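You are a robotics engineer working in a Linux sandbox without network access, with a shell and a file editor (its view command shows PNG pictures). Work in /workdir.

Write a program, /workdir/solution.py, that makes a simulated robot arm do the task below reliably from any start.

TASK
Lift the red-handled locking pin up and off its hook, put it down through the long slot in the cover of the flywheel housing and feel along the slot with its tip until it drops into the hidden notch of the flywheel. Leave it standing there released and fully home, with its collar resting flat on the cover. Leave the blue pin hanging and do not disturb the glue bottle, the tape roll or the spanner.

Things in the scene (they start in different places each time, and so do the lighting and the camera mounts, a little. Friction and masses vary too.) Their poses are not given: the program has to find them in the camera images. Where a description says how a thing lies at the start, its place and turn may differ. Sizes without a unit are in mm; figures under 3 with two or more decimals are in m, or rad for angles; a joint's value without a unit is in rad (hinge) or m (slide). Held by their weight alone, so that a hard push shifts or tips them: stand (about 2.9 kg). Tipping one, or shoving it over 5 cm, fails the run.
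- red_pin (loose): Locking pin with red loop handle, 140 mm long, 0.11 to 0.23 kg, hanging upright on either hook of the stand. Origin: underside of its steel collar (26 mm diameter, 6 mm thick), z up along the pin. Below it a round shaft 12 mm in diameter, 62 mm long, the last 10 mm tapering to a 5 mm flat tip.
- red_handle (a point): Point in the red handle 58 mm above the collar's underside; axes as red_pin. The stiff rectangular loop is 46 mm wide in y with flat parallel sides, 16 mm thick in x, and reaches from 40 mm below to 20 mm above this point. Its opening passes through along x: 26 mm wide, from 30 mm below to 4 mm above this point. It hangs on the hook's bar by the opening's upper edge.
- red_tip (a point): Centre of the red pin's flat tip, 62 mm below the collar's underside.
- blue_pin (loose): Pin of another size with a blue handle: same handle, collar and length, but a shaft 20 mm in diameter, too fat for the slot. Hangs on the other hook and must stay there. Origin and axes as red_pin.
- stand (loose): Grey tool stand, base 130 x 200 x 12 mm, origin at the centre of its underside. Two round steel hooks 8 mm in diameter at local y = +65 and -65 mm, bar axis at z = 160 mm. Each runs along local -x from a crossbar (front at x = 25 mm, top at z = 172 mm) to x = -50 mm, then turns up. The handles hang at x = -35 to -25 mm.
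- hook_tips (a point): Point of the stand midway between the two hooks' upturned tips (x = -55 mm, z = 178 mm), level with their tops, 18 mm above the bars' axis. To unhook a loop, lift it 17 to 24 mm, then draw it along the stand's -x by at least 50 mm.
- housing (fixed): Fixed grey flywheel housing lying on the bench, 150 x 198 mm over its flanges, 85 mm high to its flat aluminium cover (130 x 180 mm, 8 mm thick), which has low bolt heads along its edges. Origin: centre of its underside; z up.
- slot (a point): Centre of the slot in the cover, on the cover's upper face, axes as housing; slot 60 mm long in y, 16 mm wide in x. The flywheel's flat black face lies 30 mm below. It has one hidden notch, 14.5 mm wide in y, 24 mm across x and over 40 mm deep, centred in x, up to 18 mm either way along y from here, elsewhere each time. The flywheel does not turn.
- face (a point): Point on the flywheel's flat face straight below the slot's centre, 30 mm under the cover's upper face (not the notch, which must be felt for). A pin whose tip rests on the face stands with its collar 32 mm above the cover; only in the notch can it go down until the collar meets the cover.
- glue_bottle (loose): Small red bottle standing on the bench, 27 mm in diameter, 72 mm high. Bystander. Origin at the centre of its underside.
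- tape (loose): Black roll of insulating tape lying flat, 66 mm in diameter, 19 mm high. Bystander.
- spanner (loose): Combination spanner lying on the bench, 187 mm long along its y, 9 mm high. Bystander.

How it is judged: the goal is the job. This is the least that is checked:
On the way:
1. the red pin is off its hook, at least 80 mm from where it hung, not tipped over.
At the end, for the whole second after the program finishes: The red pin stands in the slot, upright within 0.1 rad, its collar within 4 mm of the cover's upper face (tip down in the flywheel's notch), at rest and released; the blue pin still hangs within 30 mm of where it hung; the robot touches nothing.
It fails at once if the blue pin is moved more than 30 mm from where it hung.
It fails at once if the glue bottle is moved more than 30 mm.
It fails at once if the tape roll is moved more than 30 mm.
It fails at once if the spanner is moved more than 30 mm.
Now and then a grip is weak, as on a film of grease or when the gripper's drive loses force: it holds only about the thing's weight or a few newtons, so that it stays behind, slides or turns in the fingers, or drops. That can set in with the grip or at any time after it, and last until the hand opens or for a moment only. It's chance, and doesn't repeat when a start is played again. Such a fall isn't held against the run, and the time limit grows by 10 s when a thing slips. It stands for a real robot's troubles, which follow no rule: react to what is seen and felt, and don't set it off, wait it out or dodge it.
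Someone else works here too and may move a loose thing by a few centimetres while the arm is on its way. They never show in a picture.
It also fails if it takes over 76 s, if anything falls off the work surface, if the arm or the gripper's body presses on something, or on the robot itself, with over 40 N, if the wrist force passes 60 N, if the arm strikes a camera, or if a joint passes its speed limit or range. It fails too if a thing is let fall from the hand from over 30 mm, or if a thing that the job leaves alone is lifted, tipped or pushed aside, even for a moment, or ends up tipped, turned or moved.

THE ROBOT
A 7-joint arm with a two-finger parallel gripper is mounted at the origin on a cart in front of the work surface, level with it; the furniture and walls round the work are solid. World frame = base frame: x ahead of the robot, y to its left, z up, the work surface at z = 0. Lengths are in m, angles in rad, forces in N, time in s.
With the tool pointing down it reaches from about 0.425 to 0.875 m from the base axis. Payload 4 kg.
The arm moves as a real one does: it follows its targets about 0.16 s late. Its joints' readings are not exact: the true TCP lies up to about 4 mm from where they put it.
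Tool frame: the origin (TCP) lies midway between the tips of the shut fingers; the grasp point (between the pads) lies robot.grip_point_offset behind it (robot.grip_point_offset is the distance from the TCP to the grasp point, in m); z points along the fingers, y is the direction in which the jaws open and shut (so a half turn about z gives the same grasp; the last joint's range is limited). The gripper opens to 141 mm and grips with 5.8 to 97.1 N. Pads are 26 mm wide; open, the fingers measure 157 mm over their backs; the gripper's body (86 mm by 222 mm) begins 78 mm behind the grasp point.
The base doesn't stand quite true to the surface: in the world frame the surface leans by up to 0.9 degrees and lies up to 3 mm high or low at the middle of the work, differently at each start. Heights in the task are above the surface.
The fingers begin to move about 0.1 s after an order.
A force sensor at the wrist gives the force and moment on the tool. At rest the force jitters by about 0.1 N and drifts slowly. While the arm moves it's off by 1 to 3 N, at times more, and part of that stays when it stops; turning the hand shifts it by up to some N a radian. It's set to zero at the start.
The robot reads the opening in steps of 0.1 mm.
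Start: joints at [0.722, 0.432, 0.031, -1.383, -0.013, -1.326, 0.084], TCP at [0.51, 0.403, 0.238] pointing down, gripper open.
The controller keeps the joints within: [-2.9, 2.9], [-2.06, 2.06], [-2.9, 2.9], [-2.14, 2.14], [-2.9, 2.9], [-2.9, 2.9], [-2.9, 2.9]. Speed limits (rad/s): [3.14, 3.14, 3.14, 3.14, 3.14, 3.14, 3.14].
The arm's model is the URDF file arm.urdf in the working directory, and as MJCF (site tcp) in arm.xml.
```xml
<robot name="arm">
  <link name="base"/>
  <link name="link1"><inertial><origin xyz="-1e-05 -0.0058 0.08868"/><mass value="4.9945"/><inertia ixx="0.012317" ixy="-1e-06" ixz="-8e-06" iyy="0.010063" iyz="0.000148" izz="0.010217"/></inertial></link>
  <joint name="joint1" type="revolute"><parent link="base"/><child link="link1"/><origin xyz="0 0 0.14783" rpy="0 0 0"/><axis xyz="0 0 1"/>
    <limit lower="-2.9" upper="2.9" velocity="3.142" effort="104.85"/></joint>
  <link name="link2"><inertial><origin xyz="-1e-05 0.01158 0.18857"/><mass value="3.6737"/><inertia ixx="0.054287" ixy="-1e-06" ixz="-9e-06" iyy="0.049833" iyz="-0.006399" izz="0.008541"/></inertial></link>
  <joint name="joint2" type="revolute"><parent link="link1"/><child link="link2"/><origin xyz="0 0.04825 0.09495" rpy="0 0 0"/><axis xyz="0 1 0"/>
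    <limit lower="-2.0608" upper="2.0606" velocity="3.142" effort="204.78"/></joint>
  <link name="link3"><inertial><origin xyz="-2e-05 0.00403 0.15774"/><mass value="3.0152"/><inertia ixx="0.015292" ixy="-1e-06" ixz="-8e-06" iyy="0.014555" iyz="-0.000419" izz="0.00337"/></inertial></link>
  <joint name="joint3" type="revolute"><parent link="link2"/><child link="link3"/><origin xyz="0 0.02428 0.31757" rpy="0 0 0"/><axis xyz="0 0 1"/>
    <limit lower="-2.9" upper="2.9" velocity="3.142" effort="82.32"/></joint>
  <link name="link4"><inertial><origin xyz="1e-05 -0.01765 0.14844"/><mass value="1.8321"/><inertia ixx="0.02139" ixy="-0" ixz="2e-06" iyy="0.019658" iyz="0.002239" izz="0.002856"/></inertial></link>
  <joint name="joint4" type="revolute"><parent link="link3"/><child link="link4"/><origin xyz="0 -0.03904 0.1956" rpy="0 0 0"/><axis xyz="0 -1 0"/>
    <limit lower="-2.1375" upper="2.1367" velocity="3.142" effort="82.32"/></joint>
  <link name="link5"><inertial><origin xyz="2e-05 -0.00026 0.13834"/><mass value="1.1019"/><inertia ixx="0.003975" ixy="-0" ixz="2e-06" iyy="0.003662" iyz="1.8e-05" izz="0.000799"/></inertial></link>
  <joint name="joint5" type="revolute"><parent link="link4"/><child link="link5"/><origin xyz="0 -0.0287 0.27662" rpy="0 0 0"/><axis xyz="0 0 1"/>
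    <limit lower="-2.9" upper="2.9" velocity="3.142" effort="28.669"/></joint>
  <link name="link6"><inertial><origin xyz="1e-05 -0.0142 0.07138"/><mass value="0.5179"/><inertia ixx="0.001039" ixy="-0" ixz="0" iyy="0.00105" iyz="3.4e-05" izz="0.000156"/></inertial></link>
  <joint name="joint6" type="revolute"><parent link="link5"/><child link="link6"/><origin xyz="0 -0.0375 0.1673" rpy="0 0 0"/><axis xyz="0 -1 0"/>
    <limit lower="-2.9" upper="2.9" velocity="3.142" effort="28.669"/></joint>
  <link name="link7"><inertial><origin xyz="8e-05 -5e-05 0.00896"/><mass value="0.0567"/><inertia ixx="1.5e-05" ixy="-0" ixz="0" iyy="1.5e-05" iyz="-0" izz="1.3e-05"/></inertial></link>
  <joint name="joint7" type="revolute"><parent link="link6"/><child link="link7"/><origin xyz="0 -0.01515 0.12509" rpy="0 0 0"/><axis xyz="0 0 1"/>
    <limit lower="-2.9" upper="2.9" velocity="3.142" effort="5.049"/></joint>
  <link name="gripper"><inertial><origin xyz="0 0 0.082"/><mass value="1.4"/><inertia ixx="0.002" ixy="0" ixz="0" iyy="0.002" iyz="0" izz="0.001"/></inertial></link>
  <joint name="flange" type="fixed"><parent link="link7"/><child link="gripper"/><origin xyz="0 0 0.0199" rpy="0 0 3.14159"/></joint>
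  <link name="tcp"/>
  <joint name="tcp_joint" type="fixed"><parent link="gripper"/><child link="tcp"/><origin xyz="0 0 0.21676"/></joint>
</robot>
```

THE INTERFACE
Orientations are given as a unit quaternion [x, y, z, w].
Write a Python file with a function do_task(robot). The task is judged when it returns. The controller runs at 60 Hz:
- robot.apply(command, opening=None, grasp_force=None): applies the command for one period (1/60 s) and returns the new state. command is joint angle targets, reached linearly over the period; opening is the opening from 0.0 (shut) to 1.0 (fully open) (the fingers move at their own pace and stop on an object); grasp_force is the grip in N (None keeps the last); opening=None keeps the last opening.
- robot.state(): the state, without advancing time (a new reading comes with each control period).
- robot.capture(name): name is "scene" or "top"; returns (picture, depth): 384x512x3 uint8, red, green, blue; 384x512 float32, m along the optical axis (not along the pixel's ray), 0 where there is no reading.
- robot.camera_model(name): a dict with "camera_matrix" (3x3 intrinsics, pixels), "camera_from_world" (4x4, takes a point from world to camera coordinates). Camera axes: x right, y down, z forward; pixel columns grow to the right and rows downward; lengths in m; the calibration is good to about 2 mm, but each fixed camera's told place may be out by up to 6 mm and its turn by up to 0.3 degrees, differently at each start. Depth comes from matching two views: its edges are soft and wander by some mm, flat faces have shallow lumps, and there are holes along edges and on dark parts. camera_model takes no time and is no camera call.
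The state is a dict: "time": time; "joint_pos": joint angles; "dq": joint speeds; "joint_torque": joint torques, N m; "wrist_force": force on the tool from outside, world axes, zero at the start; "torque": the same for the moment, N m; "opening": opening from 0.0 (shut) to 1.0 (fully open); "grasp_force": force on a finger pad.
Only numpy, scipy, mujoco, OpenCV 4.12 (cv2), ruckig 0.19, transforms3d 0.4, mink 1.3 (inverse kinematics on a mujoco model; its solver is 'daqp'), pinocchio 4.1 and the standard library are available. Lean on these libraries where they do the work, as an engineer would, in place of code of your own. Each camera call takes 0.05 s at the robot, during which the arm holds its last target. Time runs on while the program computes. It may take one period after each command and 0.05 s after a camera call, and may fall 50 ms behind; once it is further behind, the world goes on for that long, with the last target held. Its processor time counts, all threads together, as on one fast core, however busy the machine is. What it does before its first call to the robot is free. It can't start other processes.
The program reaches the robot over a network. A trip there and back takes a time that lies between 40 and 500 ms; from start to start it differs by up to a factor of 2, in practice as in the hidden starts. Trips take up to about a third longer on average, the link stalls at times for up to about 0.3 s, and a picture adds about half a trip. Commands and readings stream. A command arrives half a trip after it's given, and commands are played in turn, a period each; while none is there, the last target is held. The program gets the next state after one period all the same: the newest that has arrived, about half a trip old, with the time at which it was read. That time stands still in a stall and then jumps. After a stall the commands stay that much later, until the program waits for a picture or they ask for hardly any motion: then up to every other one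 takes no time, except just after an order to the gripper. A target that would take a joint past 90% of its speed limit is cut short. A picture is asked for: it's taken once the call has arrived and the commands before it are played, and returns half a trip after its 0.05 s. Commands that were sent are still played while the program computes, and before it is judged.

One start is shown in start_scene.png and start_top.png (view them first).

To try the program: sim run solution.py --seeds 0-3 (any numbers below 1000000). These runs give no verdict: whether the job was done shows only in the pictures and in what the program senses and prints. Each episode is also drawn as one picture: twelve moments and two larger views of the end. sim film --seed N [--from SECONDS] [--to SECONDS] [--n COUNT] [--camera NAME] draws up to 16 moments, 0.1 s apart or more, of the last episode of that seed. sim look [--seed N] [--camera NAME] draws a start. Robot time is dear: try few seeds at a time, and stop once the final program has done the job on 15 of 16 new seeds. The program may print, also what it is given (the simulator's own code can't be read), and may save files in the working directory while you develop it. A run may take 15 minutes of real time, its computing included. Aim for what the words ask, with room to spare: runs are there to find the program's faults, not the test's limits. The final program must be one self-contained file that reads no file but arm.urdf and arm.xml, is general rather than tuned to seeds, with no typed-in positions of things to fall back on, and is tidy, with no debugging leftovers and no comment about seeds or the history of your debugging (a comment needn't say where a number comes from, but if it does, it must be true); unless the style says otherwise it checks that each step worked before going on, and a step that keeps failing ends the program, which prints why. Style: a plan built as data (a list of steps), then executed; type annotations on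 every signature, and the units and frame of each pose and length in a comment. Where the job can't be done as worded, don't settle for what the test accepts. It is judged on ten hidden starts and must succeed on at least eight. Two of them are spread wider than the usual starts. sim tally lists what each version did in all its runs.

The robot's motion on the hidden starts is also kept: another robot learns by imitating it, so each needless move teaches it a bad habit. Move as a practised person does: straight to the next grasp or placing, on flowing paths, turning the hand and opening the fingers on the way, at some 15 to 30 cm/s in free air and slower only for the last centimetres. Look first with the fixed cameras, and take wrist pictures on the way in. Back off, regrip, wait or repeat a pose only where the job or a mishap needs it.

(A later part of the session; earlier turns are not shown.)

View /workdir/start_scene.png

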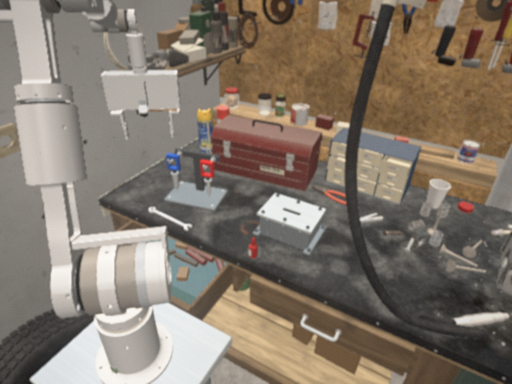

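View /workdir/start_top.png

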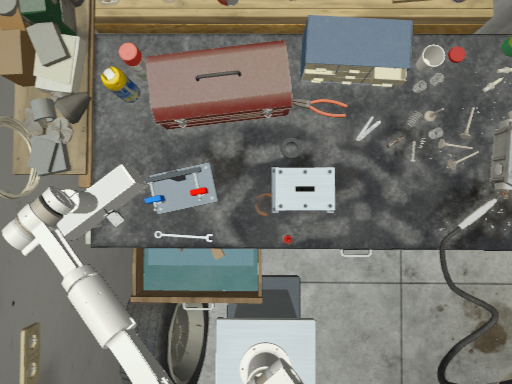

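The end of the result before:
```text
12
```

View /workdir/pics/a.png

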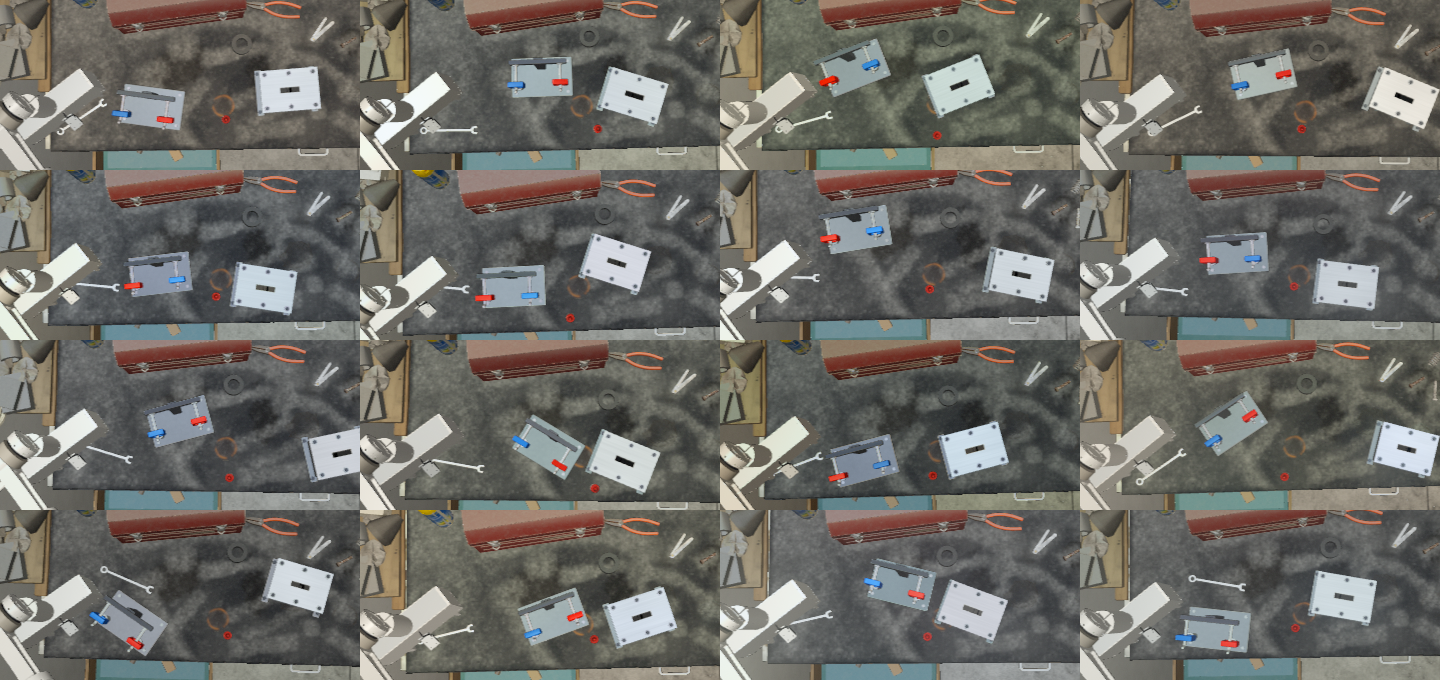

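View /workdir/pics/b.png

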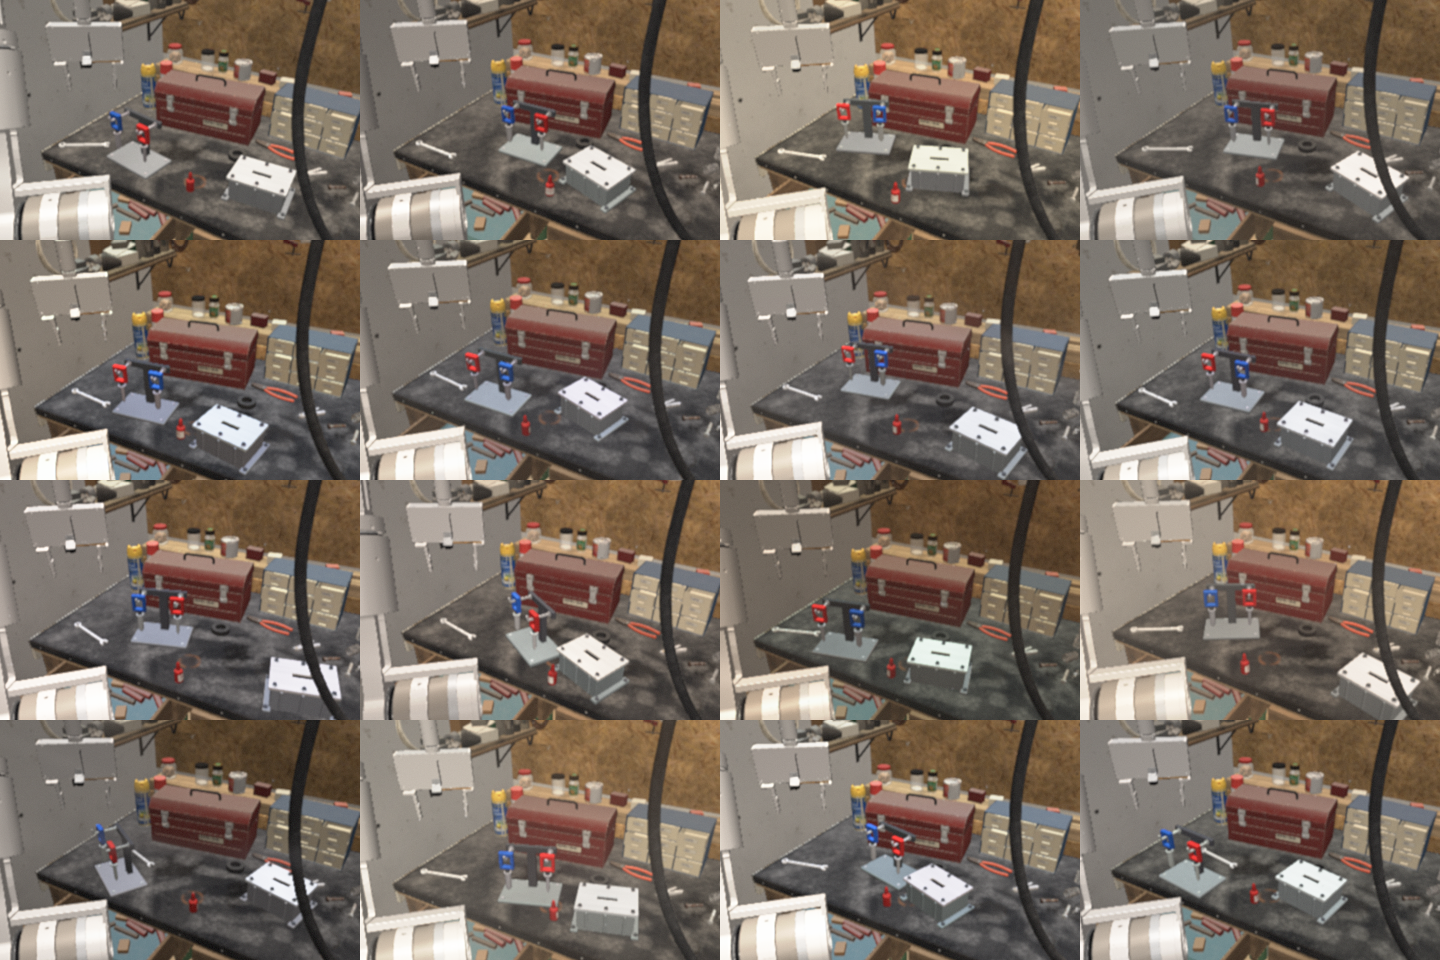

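```bash
cd /workdir; cat > p1.py <<'E'
import pickle,glob,cv2,numpy as np,mujoco
from scipy.optimize import least_squares
from scipy.ndimage import map_coordinates,gaussian_filter1d
np.set_printoptions(precision=4,suppress=True,linewidth=150)
m=mujoco.MjModel.from_xml_path('arm.xml');dd=mujoco.MjData(m)
def fk(q):
    dd.qpos[:]=q;mujoco.mj_kinematics(m,dd);T=np.eye(4);T[:3,3]=dd.site_xpos[0];T[:3,:3]=dd.site_xmat[0].reshape(3,3);return T
D=[pickle.load(open(f,'rb')) for f in sorted(glob.glob('data/g_*'))]
def cloud(d,n):
    im,z=d[n][0];K=d[n+'_m']['camera_matrix'];T=np.linalg.inv(d[n+'_m']['camera_from_world']);v,u=np.mgrid[:384,:512]
    return np.stack([(u-K[0,2])/K[0,0]*z,(v-K[1,2])/K[1,1]*z,z],-1)@T[:3,:3].T+T[:3,3]
print(fk(D[0]['state']['joint_pos']))
can=np.zeros((3,700,700,3),'u1')
for d in D:
    T=fk(d['state']['joint_pos']);o=[]
    for n,c in(('top',(0,255,0)),('scene',(0,0,255))):
        P=cloud(d,n).reshape(-1,3);L=(P-T[:3,3])@T[:3,:3];L=L[(abs(L[:,:2])<.17).all(1)&(L[:,2]>-.3)&(L[:,2]<.03)]
        I=((L+[.175,.175,.31])*2000).astype(int)
        for k,(a,b) in enumerate(((0,2),(1,2),(0,1))): can[k][I[:,b],I[:,a]]=c
        B=P[(P[:,0]>.43)&(P[:,0]<.75)&(abs(P[:,1])<.4)&(abs(P[:,2])<.03)]
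        A=np.c_[B[:,:2]-[.58,0],np.ones(len(B))];ok=np.ones(len(B),bool)
        for t in (.01,.006,.005,.005): s=np.linalg.lstsq(A[ok],B[ok,2])[0];ok=abs(A@s-B[:,2])<t
        o.append(s*1000)
    print(np.round(o[0],1),np.round(o[1],1),np.round(o[0]-o[1],1))
for k in range(3):
    for g in range(-150,151,50): can[k][:,350+g*2]=90
    for g in range(20,700,100): can[k][g if k<2 else g+30]=90
cv2.imwrite('pics/a.png',np.hstack(list(can)))
rows=[]
for d in D:
    im=d['scene'][0][0][110:270,140:330].astype(float);r=(im[...,0]-im[...,1:].max(-1))/(im[...,0]+30)
    rows.append(cv2.resize(cv2.applyColorMap(np.clip(r*320,0,255).astype('u1'),cv2.COLORMAP_TURBO),None,fx=2.5,fy=2.5,interpolation=0))
cv2.imwrite('pics/b.png',np.vstack([np.hstack(rows[i:i+4]) for i in range(0,16,4)]))
E
python p1.py
```

View /workdir/pics/a.png

View /workdir/pics/b.png

```text
[[ 0.7855  0.6188 -0.005   0.5081]
 [ 0.6188 -0.7855  0.0018  0.4032]
 [-0.0028 -0.0045 -1.      0.236 ]
 [ 0.      0.      0.      1.    ]]
[11.4  0.6 -0.5] [18.8  3.2 -1.9] [-7.4 -2.7  1.4]
[ 0.  12.8 -1.1] [ 9.1 16.5  3.2] [-9.  -3.7 -4.2]
[-12.5   2.7  -5.4] [-12.9   3.7  -0.6] [ 0.4 -1.1 -4.7]
[0.8 8.8 6.3] [ 4.2 12.7  4.8] [-3.4 -3.8  1.5]
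[ 1.5 14.1  3.9] [-4.6 13.2  1.7] [6.1 0.9 2.2]
[-15.3  -0.5  -4. ] [-7.9 -4.3  3.9] [-7.4  3.7 -7.9]
[ 9.5 13.6  0.5] [11.2 13.7  2.9] [-1.7 -0.1 -2.5]
[-10.7   0.7   1.5] [-2.9  6.3  6.7] [-7.8 -5.6 -5.2]
[-9.4 -5.9 -4.4] [-7.3 -1.   4.4] [-2.1 -4.9 -8.8]
[-1.2 -4.5 -5.3] [ 5.  -5.1 -2.2] [-6.3  0.6 -3.1]
[-7.1 -1.2  4.3] [-7.4 -0.9  4.2] [ 0.3 -0.2  0.1]
[-11.8  13.2  -3. ] [-7.5  6.4  9. ] [ -4.3   6.8 -12. ]
[ 1.2 -0.4 -6.5] [ 13.2 -10.6   0.3] [-12.1  10.3  -6.7]
[ 1.  -6.9 -7.5] [14.2 -0.4  6.4] [-13.1  -6.5 -13.9]
[ 0.  13.8  1.4] [10.3 14.  -4.6] [-10.3  -0.2   6. ]
[-3.5  6.5  5.8] [-11.7   8.1   8.1] [ 8.3 -1.6 -2.3]
```

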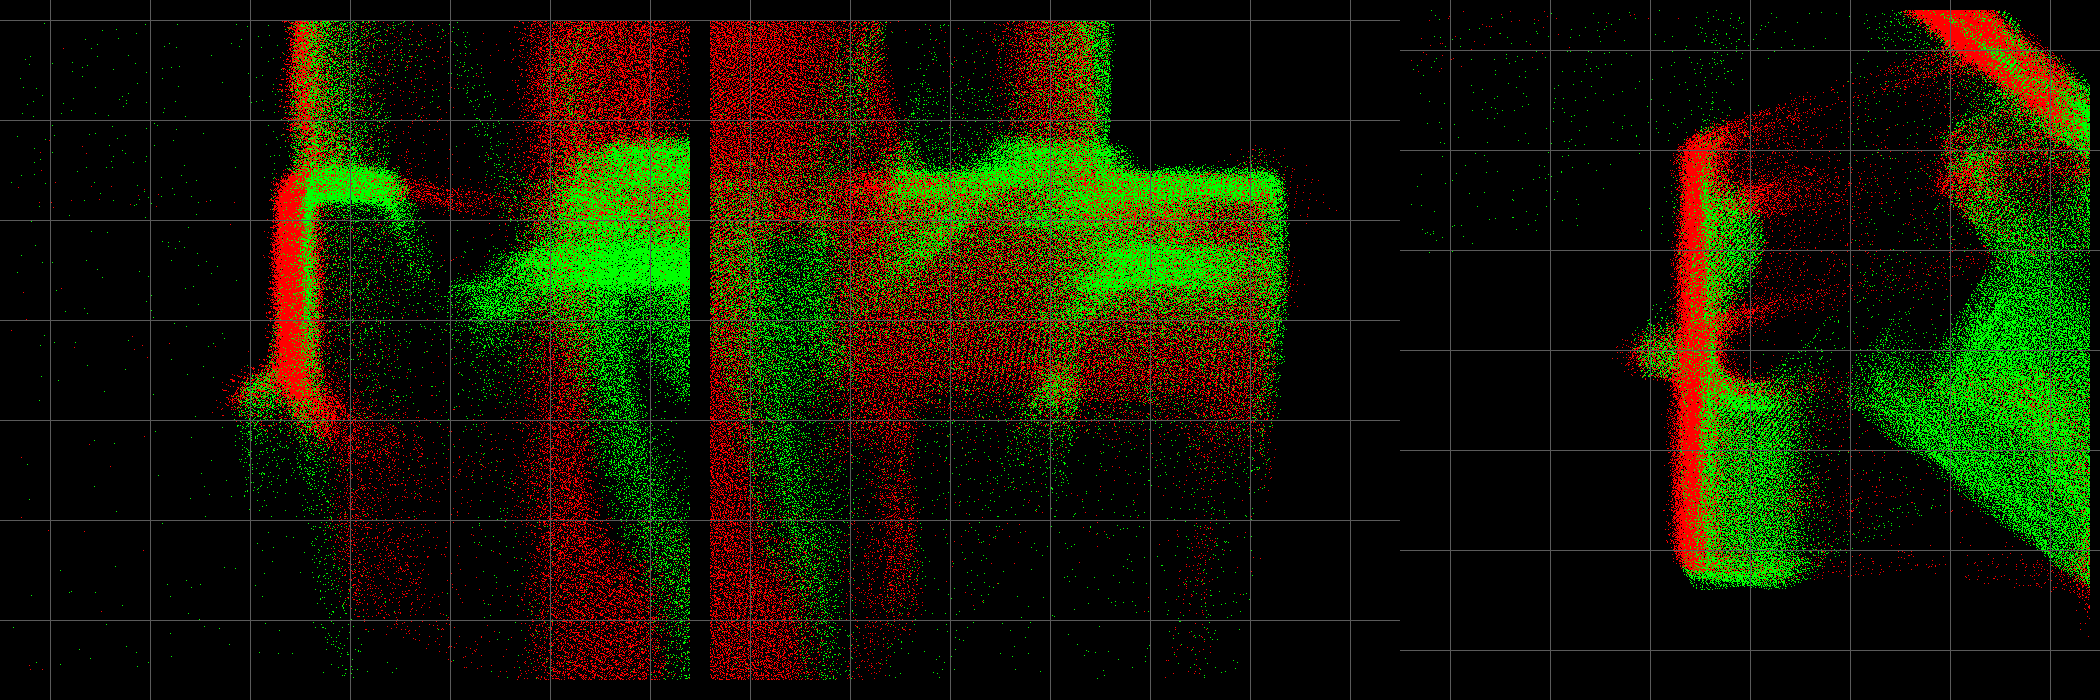

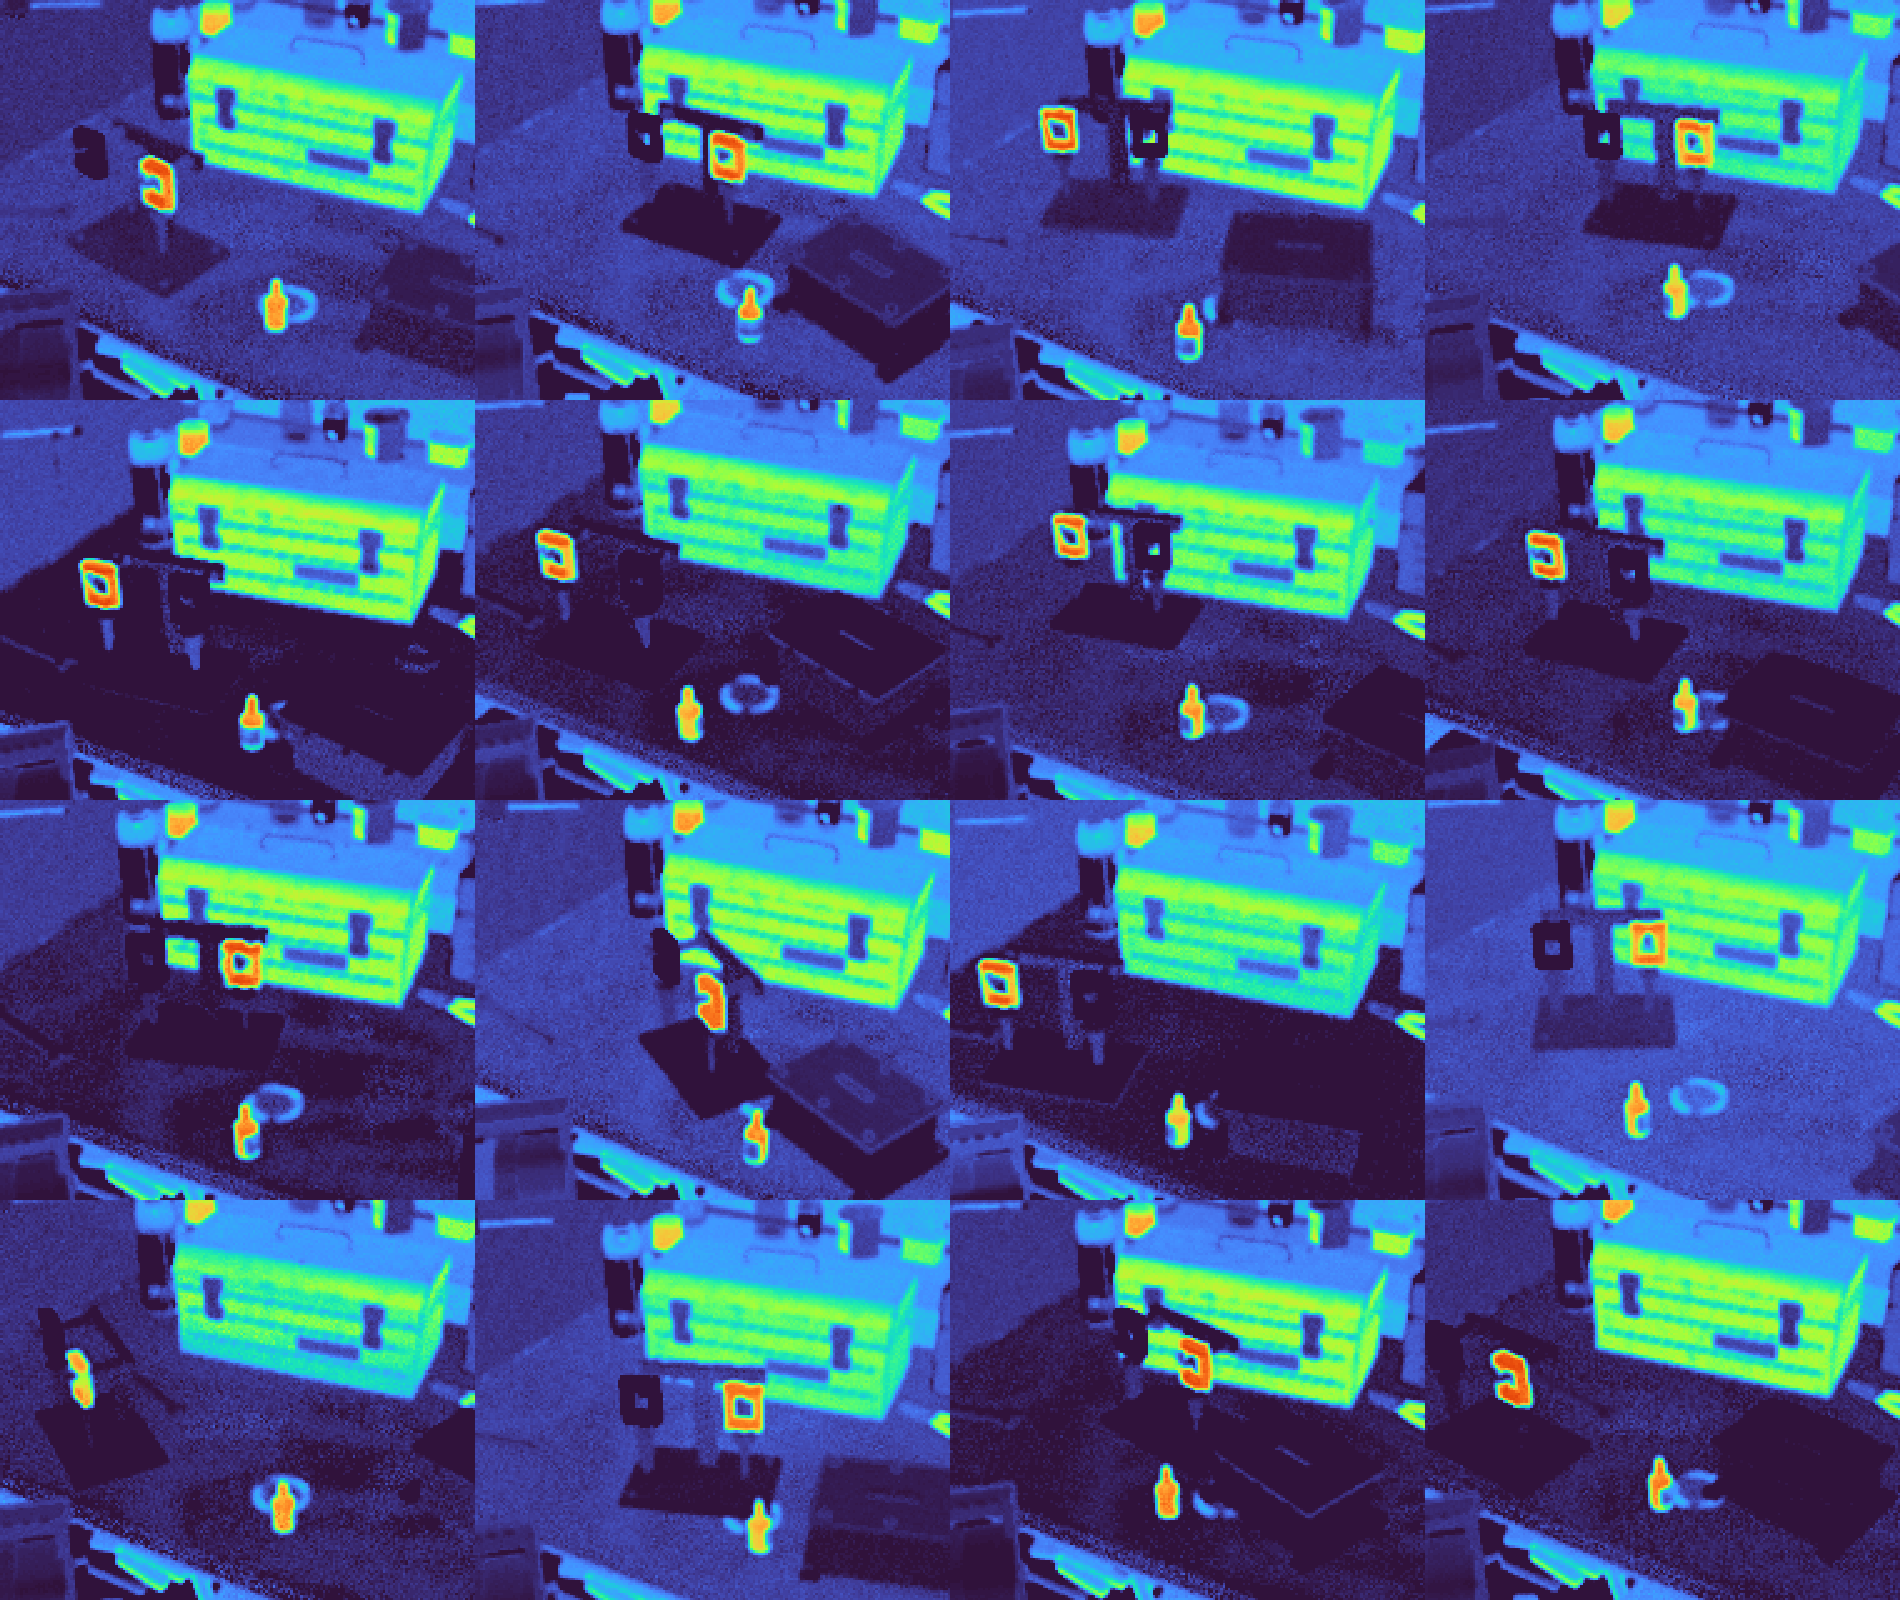

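```bash
cd /workdir; cat > part1.py <<'E'
"""Take the red locking pin off its hook and seat it in the flywheel's hidden notch.

Lengths are in m, angles in rad, forces in N and times in s. A Pose is a 4x4 matrix that takes
points from the named thing's frame to the world (arm base) frame, unless its comment says
otherwise. The plan is the list of steps PLAN at the end of the file; do_task executes it.
"""

from collections import deque
from dataclasses import dataclass, field
from functools import cached_property
from itertools import product
from typing import Any, Callable, Iterator, Optional, Sequence

import cv2
import mink
import mujoco
import numpy as np
import ruckig
from numpy.typing import ArrayLike
from scipy import ndimage
from scipy.optimize import least_squares
from scipy.spatial.transform import Rotation

Array = np.ndarray
Pose = np.ndarray

cv2.setNumThreads(1)

# Pin, m, in its own frame (origin under the collar, z up the pin, y across the loop).
SHAFT_LENGTH = 0.062
HANDLE_MIDDLE = 0.048
HANDLE_TOP = 0.078
HANDLE_WIDTH = 0.046
HANDLE_BARS = (  # (x, y, z) spans of the loop's four bars
    ((-0.008, 0.008), (-0.023, 0.023), (0.062, 0.078)),
    ((-0.008, 0.008), (-0.023, 0.023), (0.018, 0.028)),
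    ((-0.008, 0.008), (-0.023, -0.013), (0.018, 0.078)),
    ((-0.008, 0.008), (0.013, 0.023), (0.018, 0.078)),
)

# Stand, m, in its own frame.
BASE_SIZE = (0.130, 0.200)
BASE_TOP = 0.012
HOOK_Y = 0.065
HANG_X = -0.030  # middle of the range in which a pin hangs
HANG_Z = 0.102  # origin of a hanging pin
CROSSBAR_X, CROSSBAR_Z = 0.030, 0.168  # just inside the crossbar's upper front edge

# Housing, m, in its own frame.
COVER_SIZE = (0.130, 0.180)
COVER_TOP = 0.085
SLOT_SIZE = (0.016, 0.060)
FACE_DEPTH = 0.030  # below the cover's upper face

# Gripper, m, in the tool frame.
FULL_OPENING = 0.141
HAND_TOP_SIZE = (0.050, 0.222)  # the bright face of its body on the flange side
HAND_TOP_Z = -0.217

REACH = (0.33, 0.90)  # m from the base axis: the ring in which things are looked for


class Failure(Exception):
    """A step did not work. `resume` names the step to go on from; None ends the job."""

    def __init__(self, why: str, resume: Optional[str] = None) -> None:
        super().__init__(why)
        self.resume = resume


# ---------------------------------------------------------------------------------- geometry


def pose(position: ArrayLike = (0, 0, 0), turn: ArrayLike = (0, 0, 0)) -> Pose:
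    """Pose from a position (m) and a rotation vector (rad), both in the parent frame."""
    result = np.eye(4)
    result[:3, :3] = cv2.Rodrigues(np.array(turn, float))[0]
    result[:3, 3] = position
    return result


def shift(x: float = 0.0, y: float = 0.0, z: float = 0.0) -> Pose:
    """Pure translation, m, in the frame of whatever it is multiplied onto."""
    return pose((x, y, z))


def planar(x: float, y: float, yaw: float) -> Pose:
    """Pose in the parent frame's xy plane (m, m, rad)."""
    return pose((x, y, 0), (0, 0, yaw))


def carry_points(frame: Pose, points: ArrayLike) -> Array:
    """Points (m) given in `frame`, expressed in its parent."""
    return np.asarray(points) @ frame[:3, :3].T + frame[:3, 3]


def relative(frame: Pose, other: Pose) -> Pose:
    """`other` expressed in `frame`."""
    return np.linalg.inv(frame) @ other


def yaw_of(frame: Pose) -> float:
    """Heading of the frame's x axis about the parent's z, rad."""
    return float(np.arctan2(frame[1, 0], frame[0, 0]))


def in_reach(points: Array) -> Array:
    """Which points (m, world) lie in the working ring in front of the arm."""
    radius = np.hypot(points[..., 0], points[..., 1])
    return (radius > REACH[0]) & (radius < REACH[1]) & (points[..., 0] > 0)


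# ------------------------------------------------------------------------------------ vision


@dataclass
class Camera:
    matrix: Array  # intrinsics, pixels
    from_world: Pose  # takes world points (m) to the camera frame

    def project(self, points: Array) -> tuple[Array, Array]:
        """Pixels (column, row) and depths (m) of points (m, world)."""
        scaled = carry_points(self.from_world, points) @ self.matrix.T
        return scaled[..., :2] / scaled[..., 2:], scaled[..., 2]

    def unproject(self, columns: Array, rows: Array, depths: Array) -> Array:
        """Points (m, world) seen at these pixels and depths (m)."""
        scaled = np.stack([columns * depths, rows * depths, depths], -1)
        return carry_points(np.linalg.inv(self.from_world), scaled @ np.linalg.inv(self.matrix).T)


@dataclass
class Blob:
    """A patch of strong red in one view."""

    centre: Array  # m, world
    pixels: Array  # (column, row) of each of its pixels


@dataclass
class View:
    camera: Camera
    picture: Array
    depth: Array  # m along the optical axis, 0 where unknown

    @cached_property
    def grey(self) -> Array:
        return cv2.cvtColor(self.picture, cv2.COLOR_RGB2GRAY).astype(np.float32)

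    @cached_property
    def redness(self) -> Array:
        red, green, blue = cv2.split(self.picture.astype(np.float32))
        return red - np.maximum(green, blue)

    @cached_property
    def red_mask(self) -> Array:
        return (self.redness > 0.52 * (self.picture[..., 0] + 30.0)).astype(np.uint8)

    def red_blobs(self) -> list[Blob]:
        """The red patches above the bench within reach."""
        count, labels = cv2.connectedComponents(cv2.dilate(self.red_mask, np.ones((5, 5), np.uint8)))
        rows, columns = np.nonzero(self.red_mask)
        blobs = []
        for label in range(1, count):
            own = labels[rows, columns] == label
            depths = self.depth[rows[own], columns[own]]
            if own.sum() < 12 or (depths > 0).sum() < 3:
                continue
            near = np.percentile(depths[depths > 0], 35)
            centre = self.camera.unproject(columns[own].mean(), rows[own].mean(), near)
            if in_reach(centre) and centre[2] > -0.02:
                blobs.append(Blob(centre, np.c_[columns[own], rows[own]]))
        return blobs

    def behind(self, points: Array) -> Array:
        """How far (m) the seen surface lies behind each point (m, world); NaN where unknown."""
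        pixels, depths = self.camera.project(points)
        seen = sample(self.depth, pixels, order=0)
        return np.where(seen > 0, seen - depths, np.nan)


def sample(image: Array, pixels: Array, order: int = 1) -> Array:
    """Values of an image at (column, row) pixels."""
    return ndimage.map_coordinates(image, [pixels[..., 1], pixels[..., 0]], order=order)


@dataclass
class Outline:
    """Points round a flat rectangle and, for each, the direction in which it gets darker."""

    points: Array  # m, frame of the thing it belongs to
    darker: Array  # unit vectors, same frame


def rectangle(size: tuple[float, float], z: float, bright: bool = True) -> Outline:
    """Outline of a centred rectangle; size and height z in m, in the thing's frame."""
    points, darker = [], []
    for axis, sign in product((0, 1), (-1, 1)):
        outward, along = np.eye(3)[axis] * sign, np.eye(3)[1 - axis]
        half = size[1 - axis] / 2 - 0.005
        for offset in np.linspace(-half, half, max(2, round(half / 0.003))):
            points.append(outward * size[axis] / 2 + along * offset + (0, 0, z))
            darker.append(outward if bright else -outward)
    return Outline(np.array(points), np.array(darker))


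OUTLINES = (
    ("hand", rectangle(HAND_TOP_SIZE, HAND_TOP_Z)),
    ("stand", rectangle(BASE_SIZE, BASE_TOP)),
    ("housing", rectangle(COVER_SIZE, COVER_TOP)),
    ("housing", rectangle(SLOT_SIZE, COVER_TOP, bright=False)),
)


@dataclass
class Edges:
    """Outline points matched to brightness steps in one view."""

    points: Array  # m, frame of the thing
    pixels: Array  # where each was found
    normals: Array  # unit normals of the edges in the picture

    def misfit(self, camera: Camera, frame: Pose) -> Array:
        """Distances, in pixels, of the found edges from the outline of a thing at `frame`."""
        expected, _ = camera.project(carry_points(frame, self.points))
        return ((expected - self.pixels) * self.normals).sum(1)


def find_edges(view: View, outline: Outline, frame: Pose, radius: float) -> Edges:
    """Match the unhidden outline of a thing at `frame` to steps within `radius` pixels."""
    points = carry_points(frame, outline.points)
    darker = outline.darker @ frame[:3, :3].T
    pixels, _ = view.camera.project(points)
    along = view.camera.project(points + 1e-3 * np.cross(darker, frame[:3, 2]))[0] - pixels
    across = view.camera.project(points + 1e-3 * darker)[0] - pixels
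    normals = along[:, ::-1] * (1, -1) / np.linalg.norm(along, axis=1, keepdims=True)
    normals *= np.sign((normals * across).sum(1, keepdims=True))
    offsets = np.arange(-radius, radius + 0.01, 0.125)
    probes = pixels[:, None] + offsets[:, None] * normals[:, None]
    fall = sample(view.grey, probes - 0.75 * normals[:, None]) - sample(view.grey, probes + 0.75 * normals[:, None])
    best = fall.argmax(1)
    good = (fall.max(1) > 15) & (best > 0) & (best < len(offsets) - 1) & ~(view.behind(points) < -0.03)
    return Edges(outline.points[good], probes[good, best[good]], normals[good])


def spot_housing(top: View) -> Pose:
    """Rough pose of the housing: a bright plateau with the cover's height and size."""
    rows, columns = np.nonzero((top.grey > 110) & (top.depth > 0))
    points = top.camera.unproject(columns, rows, top.depth[rows, columns])
    level = in_reach(points) & (abs(points[:, 2] - COVER_TOP) < 0.022)
    mask = np.zeros(top.depth.shape, np.uint8)
    mask[rows[level], columns[level]] = 1
    labels = cv2.connectedComponents(cv2.morphologyEx(mask, cv2.MORPH_OPEN, np.ones((3, 3))))[1][rows, columns]
    found = []
    for label in np.nonzero(np.bincount(labels)[1:] > 800)[0] + 1:
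        (x, y), size, degrees = cv2.minAreaRect(points[labels == label, :2].astype(np.float32))
        yaw = np.radians(degrees) + (np.pi / 2 if size[0] > size[1] else 0)
        found.append((np.abs(np.sort(size) - COVER_SIZE).max(), x, y, (yaw + np.pi / 2) % np.pi - np.pi / 2))
    if not found or min(found)[0] > 0.025:
        raise Failure("the housing's cover is not in sight", "survey")
    return planar(*min(found)[1:])


def spot_stand(views: Sequence[View], bench: Pose) -> Optional[tuple[Pose, float]]:
    """Rough pose of the stand and the y (m, stand frame) of the hook with the red pin on it.

    Every heading of a stand round a red patch at hanging height is scored against the depth
    pictures. None if no red handle hangs on a stand.
    """
    marks = np.array(  # m, stand frame: points on the crossbar, the handles and the base
        [(CROSSBAR_X, y, CROSSBAR_Z) for y in np.linspace(-0.07, 0.07, 15)]
        + [(HANG_X, side * HOOK_Y + y, HANG_Z + 0.072) for side in (-1, 1) for y in np.linspace(-0.014, 0.014, 6)]
        + [(x, y, BASE_TOP) for x in (-0.05, 0.05) for y in (-0.085, 0.085)]
    )
    yaws = np.radians(np.arange(-180, 180, 2))
    turned = np.array([planar(0, 0, yaw)[:3, :3] for yaw in yaws])
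    best, best_score = None, 9.0
    for blob, hook_y in product([b for view in views for b in view.red_blobs()], (-HOOK_Y, HOOK_Y)):
        centre = carry_points(np.linalg.inv(bench), blob.centre)
        if not 0.115 < centre[2] < 0.2:
            continue
        origins = centre * (1, 1, 0) - turned @ (HANG_X, hook_y, 0)
        points = carry_points(bench, marks @ turned.transpose(0, 2, 1) + origins[:, None])
        scores = sum((abs(view.behind(points)) < 0.02).sum(1) for view in views)
        scores = ndimage.gaussian_filter1d(scores.astype(float), 2, mode="wrap")
        index = scores.argmax()
        if scores[index] > best_score:
            best, best_score = (bench @ planar(*origins[index, :2], yaws[index]), hook_y), scores[index]
    return best


def adjust(views: Sequence[View], hand: Pose, stand: Pose, housing: Pose) -> dict[str, Pose]:
    """Fit camera mounts, bench, stand and housing together to the edges seen in the views.

    The hand is one of the things seen, so the result agrees with the arm's joint readings.
    Corrects each view's camera and returns the poses of "bench", "stand" and "housing".
    """
    told = [view.camera for view in views]
    spread = np.array(  # expected size of each correction, m and rad
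        [0.002, 0.009, 0.009]  # bench: height and lean
        + [0.02, 0.02, 0.2] * 2  # stand and housing on the bench
        + [0.0015] * 3  # true hand against the joint readings
        + ([0.003] * 3 + [0.0025] * 3) * len(views)  # camera mounts
    )

    def unpack(scaled: Array) -> tuple[dict[str, Pose], list[Camera]]:
        value = scaled * spread
        to_arm = pose(-value[9:12])
        bench = to_arm @ pose((housing[0, 3], 0, value[0]), (*value[1:3], 0)) @ shift(x=-housing[0, 3])
        frames = {
            "bench": bench,
            "hand": hand,
            "stand": bench @ stand @ planar(*value[3:6]),
            "housing": bench @ housing @ planar(*value[6:9]),
        }
        mounts = value[12:].reshape(-1, 2, 3)
        return frames, [Camera(c.matrix, pose(*m) @ c.from_world @ pose(value[9:12])) for c, m in zip(told, mounts)]

    def residuals(scaled: Array, matches: list[tuple[int, str, Edges]], tolerance: float) -> Array:
        frames, cameras = unpack(scaled)
        misfit = np.concatenate([edges.misfit(cameras[i], frames[name]) for i, name, edges in matches])
        return np.r_[tolerance * np.arctan(misfit / tolerance), scaled]

    scaled = np.zeros(len(spread))
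    for radius in (6.0, 4.0, 2.5, 1.5):
        frames, _ = unpack(scaled)
        matches = [
            (i, name, find_edges(view, outline, frames[name], radius))
            for (i, view), (name, outline) in product(enumerate(views), OUTLINES)
        ]
        scaled = least_squares(residuals, scaled, args=(matches, radius / 2), max_nfev=4).x
        frames, cameras = unpack(scaled)
        for view, camera in zip(views, cameras):
            view.camera = camera
    frames["dbg"]=(scaled,matches)
    return frames
E
cat > t1.py <<'E'
import pickle,glob,time
from part1 import *
import part1
np.set_printoptions(precision=2,suppress=True,linewidth=200)
m=mujoco.MjModel.from_xml_path('arm.xml');dd=mujoco.MjData(m)
def fk(q):
    dd.qpos[:]=q;mujoco.mj_kinematics(m,dd);T=np.eye(4);T[:3,3]=dd.site_xpos[0];T[:3,:3]=dd.site_xmat[0].reshape(3,3);return T
D=[pickle.load(open(f,'rb')) for f in sorted(glob.glob('data/g_*'))]
S=[];E={};ims=[]
for d in D:
    t=time.process_time()
    V=[View(Camera(d[n+'_m']['camera_matrix'],d[n+'_m']['camera_from_world']),*d[n][0]) for n in('top','scene')]
    h=spot_housing(V[0]);s,hy=spot_stand(V,np.eye(4));t1=time.process_time()
    F=adjust(V,fk(d['state']['joint_pos']),s,h);sc,M=F['dbg'];S.append(sc)
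    print('%.2f %.2f'%(t1-t,time.process_time()-t1),hy,sc)
    I=[cv2.resize(v.picture[...,::-1],None,fx=4,fy=4,interpolation=cv2.INTER_CUBIC) for v in V]
    for k,(i,n,e) in enumerate(M):
        r=e.misfit(V[i].camera,F[n]);o=OUTLINES[k%4][1];mx=abs(o.points).max(0)
        for a in(0,1):
            for sg in(-1,1):
                w=abs(e.points[:,a]-sg*mx[a])<1e-6
                if w.sum()>1:E.setdefault((i,k%4,n,a,sg),[]).append((np.median(r[w]),w.sum()))
        for p in V[i].camera.project(carry_points(F[n],o.points))[0]: cv2.circle(I[i],tuple(np.round(p*4+1.5).astype(int).tolist()),1,(0,0,255),-1)
    ims.append(np.vstack([I[0][500:1050,100:1600],I[1][250:1100,200:1700]]))
print(np.mean(S,0),np.std(S,0),sep='\n')
for k,v in E.items(): print(k,len(v),np.mean(v,0),np.std(v,0)[0].round(2))
cv2.imwrite('pics/a.png',ims[12])
E
python t1.py
```

View /workdir/pics/a.png

```text
0.11 0.99 -0.065 [-0.1  -0.38 -2.26  0.13  0.33 -0.21 -0.06  0.41 -0.   -0.18 -0.66  0.01  1.18 -0.33 -0.48  0.33  0.9  -0.67 -0.3   0.81 -0.16  0.11  0.45  0.04]
0.17 1.00 -0.065 [-0.19  0.27 -1.84 -0.11  0.15 -0.32 -0.45  0.12 -0.26 -0.17 -0.32  0.29  0.14 -0.95 -0.08  1.41  0.28 -0.33 -0.28  0.6  -1.25  0.15 -0.36  0.75]
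0.11 0.83 0.065 [ 0.33 -0.81 -0.6   0.03 -0.05  0.   -0.03 -0.07 -0.05 -0.49 -0.64  0.25 -0.24  0.54 -0.49  0.07 -0.58 -0.11  1.16  0.14 -1.23 -0.1   0.72  0.26]
0.13 0.83 -0.065 [ 0.14 -0.03 -1.32 -0.3   0.23  0.05 -0.5   0.09  0.2   0.3  -0.68  0.24  0.11 -1.05  0.04  1.2   0.27 -0.34  0.77 -0.03 -1.26  0.62  0.69  1.18]
0.11 0.82 0.065 [ 0.57  0.11 -1.15 -0.16  0.16 -0.22 -0.16  0.11  0.09 -0.36 -0.75 -0.6   0.38 -0.4   0.66  0.55  0.1   0.27  0.39  0.54 -1.52  0.04  0.   -0.42]
0.11 0.82 0.065 [ 0.79 -0.59 -1.21 -0.03 -0.02  0.1  -0.06  0.02  0.08 -0.58 -0.57 -0.54 -0.02  0.22  0.37 -0.01 -0.3   0.54  0.56  0.39 -1.44  0.18  0.03 -0.8 ]
0.19 1.02 0.065 [-0.16  0.52 -1.94  0.24  0.31 -0.16 -0.09  0.4  -0.03 -0.81 -1.07  0.32  0.84  0.46 -0.45  0.5   0.54 -1.11  0.58  0.79 -1.3  -0.16  0.61  0.98]
0.13 0.86 0.065 [ 1.1  -0.59 -0.59 -0.2   0.21 -0.11  0.02  0.3   0.09 -0.38 -0.47  0.03  0.73  0.32 -0.36 -0.07  0.73 -0.21 -0.16 -0.89 -1.15  1.1  -0.29  0.25]
0.13 0.81 -0.065 [ 0.05 -1.27 -0.52 -0.26  0.05 -0.27 -0.2   0.3  -0.32 -0.05 -0.34  0.57  0.14 -1.2  -0.49  1.26  0.13  0.02 -0.14  0.23 -1.56  0.29 -0.35  0.4 ]
0.09 0.61 -0.065 [-0.71 -1.11 -1.47  0.15  0.73  0.1   0.04  0.26 -0.04 -1.22 -0.85  0.05  0.53  0.97  0.71 -0.13  0.34 -0.83  0.24  1.11 -1.38 -0.64  0.28  0.03]
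0.08 0.65 0.065 [ 0.61 -0.77 -1.04  0.07  0.26 -0.07  0.04  0.33  0.01  0.12 -1.1  -0.2   0.96 -0.2  -0.32  0.09  0.5  -0.18  1.06  0.1  -0.48  0.31  1.37 -0.1 ]
0.11 0.93 -0.065 [ 0.04 -0.47 -0.9  -0.04  0.37 -0.   -0.14  0.17 -0.02 -0.07 -0.7   0.45  0.38 -0.35  0.27  0.41  0.   -0.15  0.59 -0.54 -1.42  0.87  0.56  0.33]
0.14 0.94 -0.065 [ 0.54 -1.1  -2.49 -0.02  0.37  0.08 -0.06  0.07  0.01 -0.18 -0.59 -0.43  0.11 -0.22 -0.27  0.13 -0.38  0.34  0.62  0.82 -0.63  0.01  0.76 -0.88]
0.13 1.16 -0.065 [-0.24 -1.03 -2.43  0.03 -0.19 -0.11  0.04  0.07 -0.03 -0.69  0.12  0.64 -0.35  0.35 -0.34  0.32 -0.21 -0.66 -0.33 -0.04 -1.11  0.55 -0.18  0.46]
0.14 1.16 -0.065 [-0.56  0.56 -1.54 -0.15  0.47 -0.04 -0.23  0.02 -0.05 -0.37 -0.92  0.11  0.03 -0.34  0.37  0.83 -0.21 -0.34  1.02  1.16 -1.39 -0.39  0.65  0.64]
0.16 1.02 -0.065 [ 0.09  0.47 -1.77 -0.41  0.01 -0.1  -0.37  0.02  0.04  0.15 -0.54  0.22 -0.11 -1.12 -0.04  1.36 -0.18  0.14  0.58  0.33 -1.42  0.37  0.3   0.49]
[ 0.14 -0.39 -1.44 -0.06  0.21 -0.08 -0.14  0.16 -0.02 -0.31 -0.63  0.09  0.3  -0.21 -0.06  0.51  0.12 -0.23  0.4   0.34 -1.17  0.21  0.33  0.23]
[0.47 0.61 0.62 0.17 0.22 0.13 0.17 0.14 0.12 0.38 0.29 0.36 0.43 0.63 0.4  0.52 0.41 0.43 0.49 0.54 0.39 0.43 0.47 0.56]
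(0, 0, 'hand', 0, -1) 16 [-0.31 31.69] 0.07
(0, 0, 'hand', 0, 1) 16 [-1.01 14.69] 0.1
(0, 0, 'hand', 1, 1) 16 [-0.03  7.  ] 0.15
(0, 1, 'stand', 0, -1) 16 [ 0.21 31.75] 0.13
(0, 1, 'stand', 0, 1) 16 [ 0.19 27.62] 0.26
(0, 1, 'stand', 1, -1) 16 [ 0.12 20.  ] 0.08
(0, 1, 'stand', 1, 1) 16 [ 0.   13.06] 0.32
(0, 2, 'housing', 0, -1) 16 [-0.08 27.56] 0.05
(0, 2, 'housing', 0, 1) 16 [-0.07 27.69] 0.06
(0, 2, 'housing', 1, -1) 16 [-0.13 20.  ] 0.08
(0, 2, 'housing', 1, 1) 16 [-0.06 19.12] 0.1
(0, 3, 'housing', 0, -1) 16 [-0.06  8.  ] 0.05
(0, 3, 'housing', 0, 1) 16 [-0.13  8.  ] 0.08
(0, 3, 'housing', 1, -1) 16 [-0.54  2.  ] 0.14
(0, 3, 'housing', 1, 1) 16 [-0.13  2.  ] 0.11
(1, 0, 'hand', 0, -1) 16 [-0.27 33.38] 0.07
(1, 0, 'hand', 0, 1) 16 [-0.39 28.94] 0.2
(1, 0, 'hand', 1, -1) 16 [-0.21  7.  ] 0.11
(1, 0, 'hand', 1, 1) 16 [-0.27  7.  ] 0.18
(1, 1, 'stand', 0, -1) 16 [-0.1  31.81] 0.13
(1, 1, 'stand', 0, 1) 16 [-0.05 21.81] 0.16
(1, 1, 'stand', 1, -1) 16 [-0.16 18.88] 0.15
(1, 1, 'stand', 1, 1) 16 [-0.09 17.31] 0.15
(1, 2, 'housing', 0, -1) 16 [-0.16 27.69] 0.08
(1, 2, 'housing', 0, 1) 16 [-0.36 24.81] 0.13
(1, 2, 'housing', 1, -1) 16 [-0.36 18.56] 0.2
(1, 2, 'housing', 1, 1) 16 [-0.57 20.  ] 0.18
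(1, 3, 'housing', 0, -1) 16 [-0.11  8.  ] 0.08
(1, 3, 'housing', 0, 1) 16 [-0.76  7.88] 0.16
(1, 3, 'housing', 1, -1) 14 [-0.2  2. ] 0.11
(1, 3, 'housing', 1, 1) 16 [-0.44  2.  ] 0.21
```

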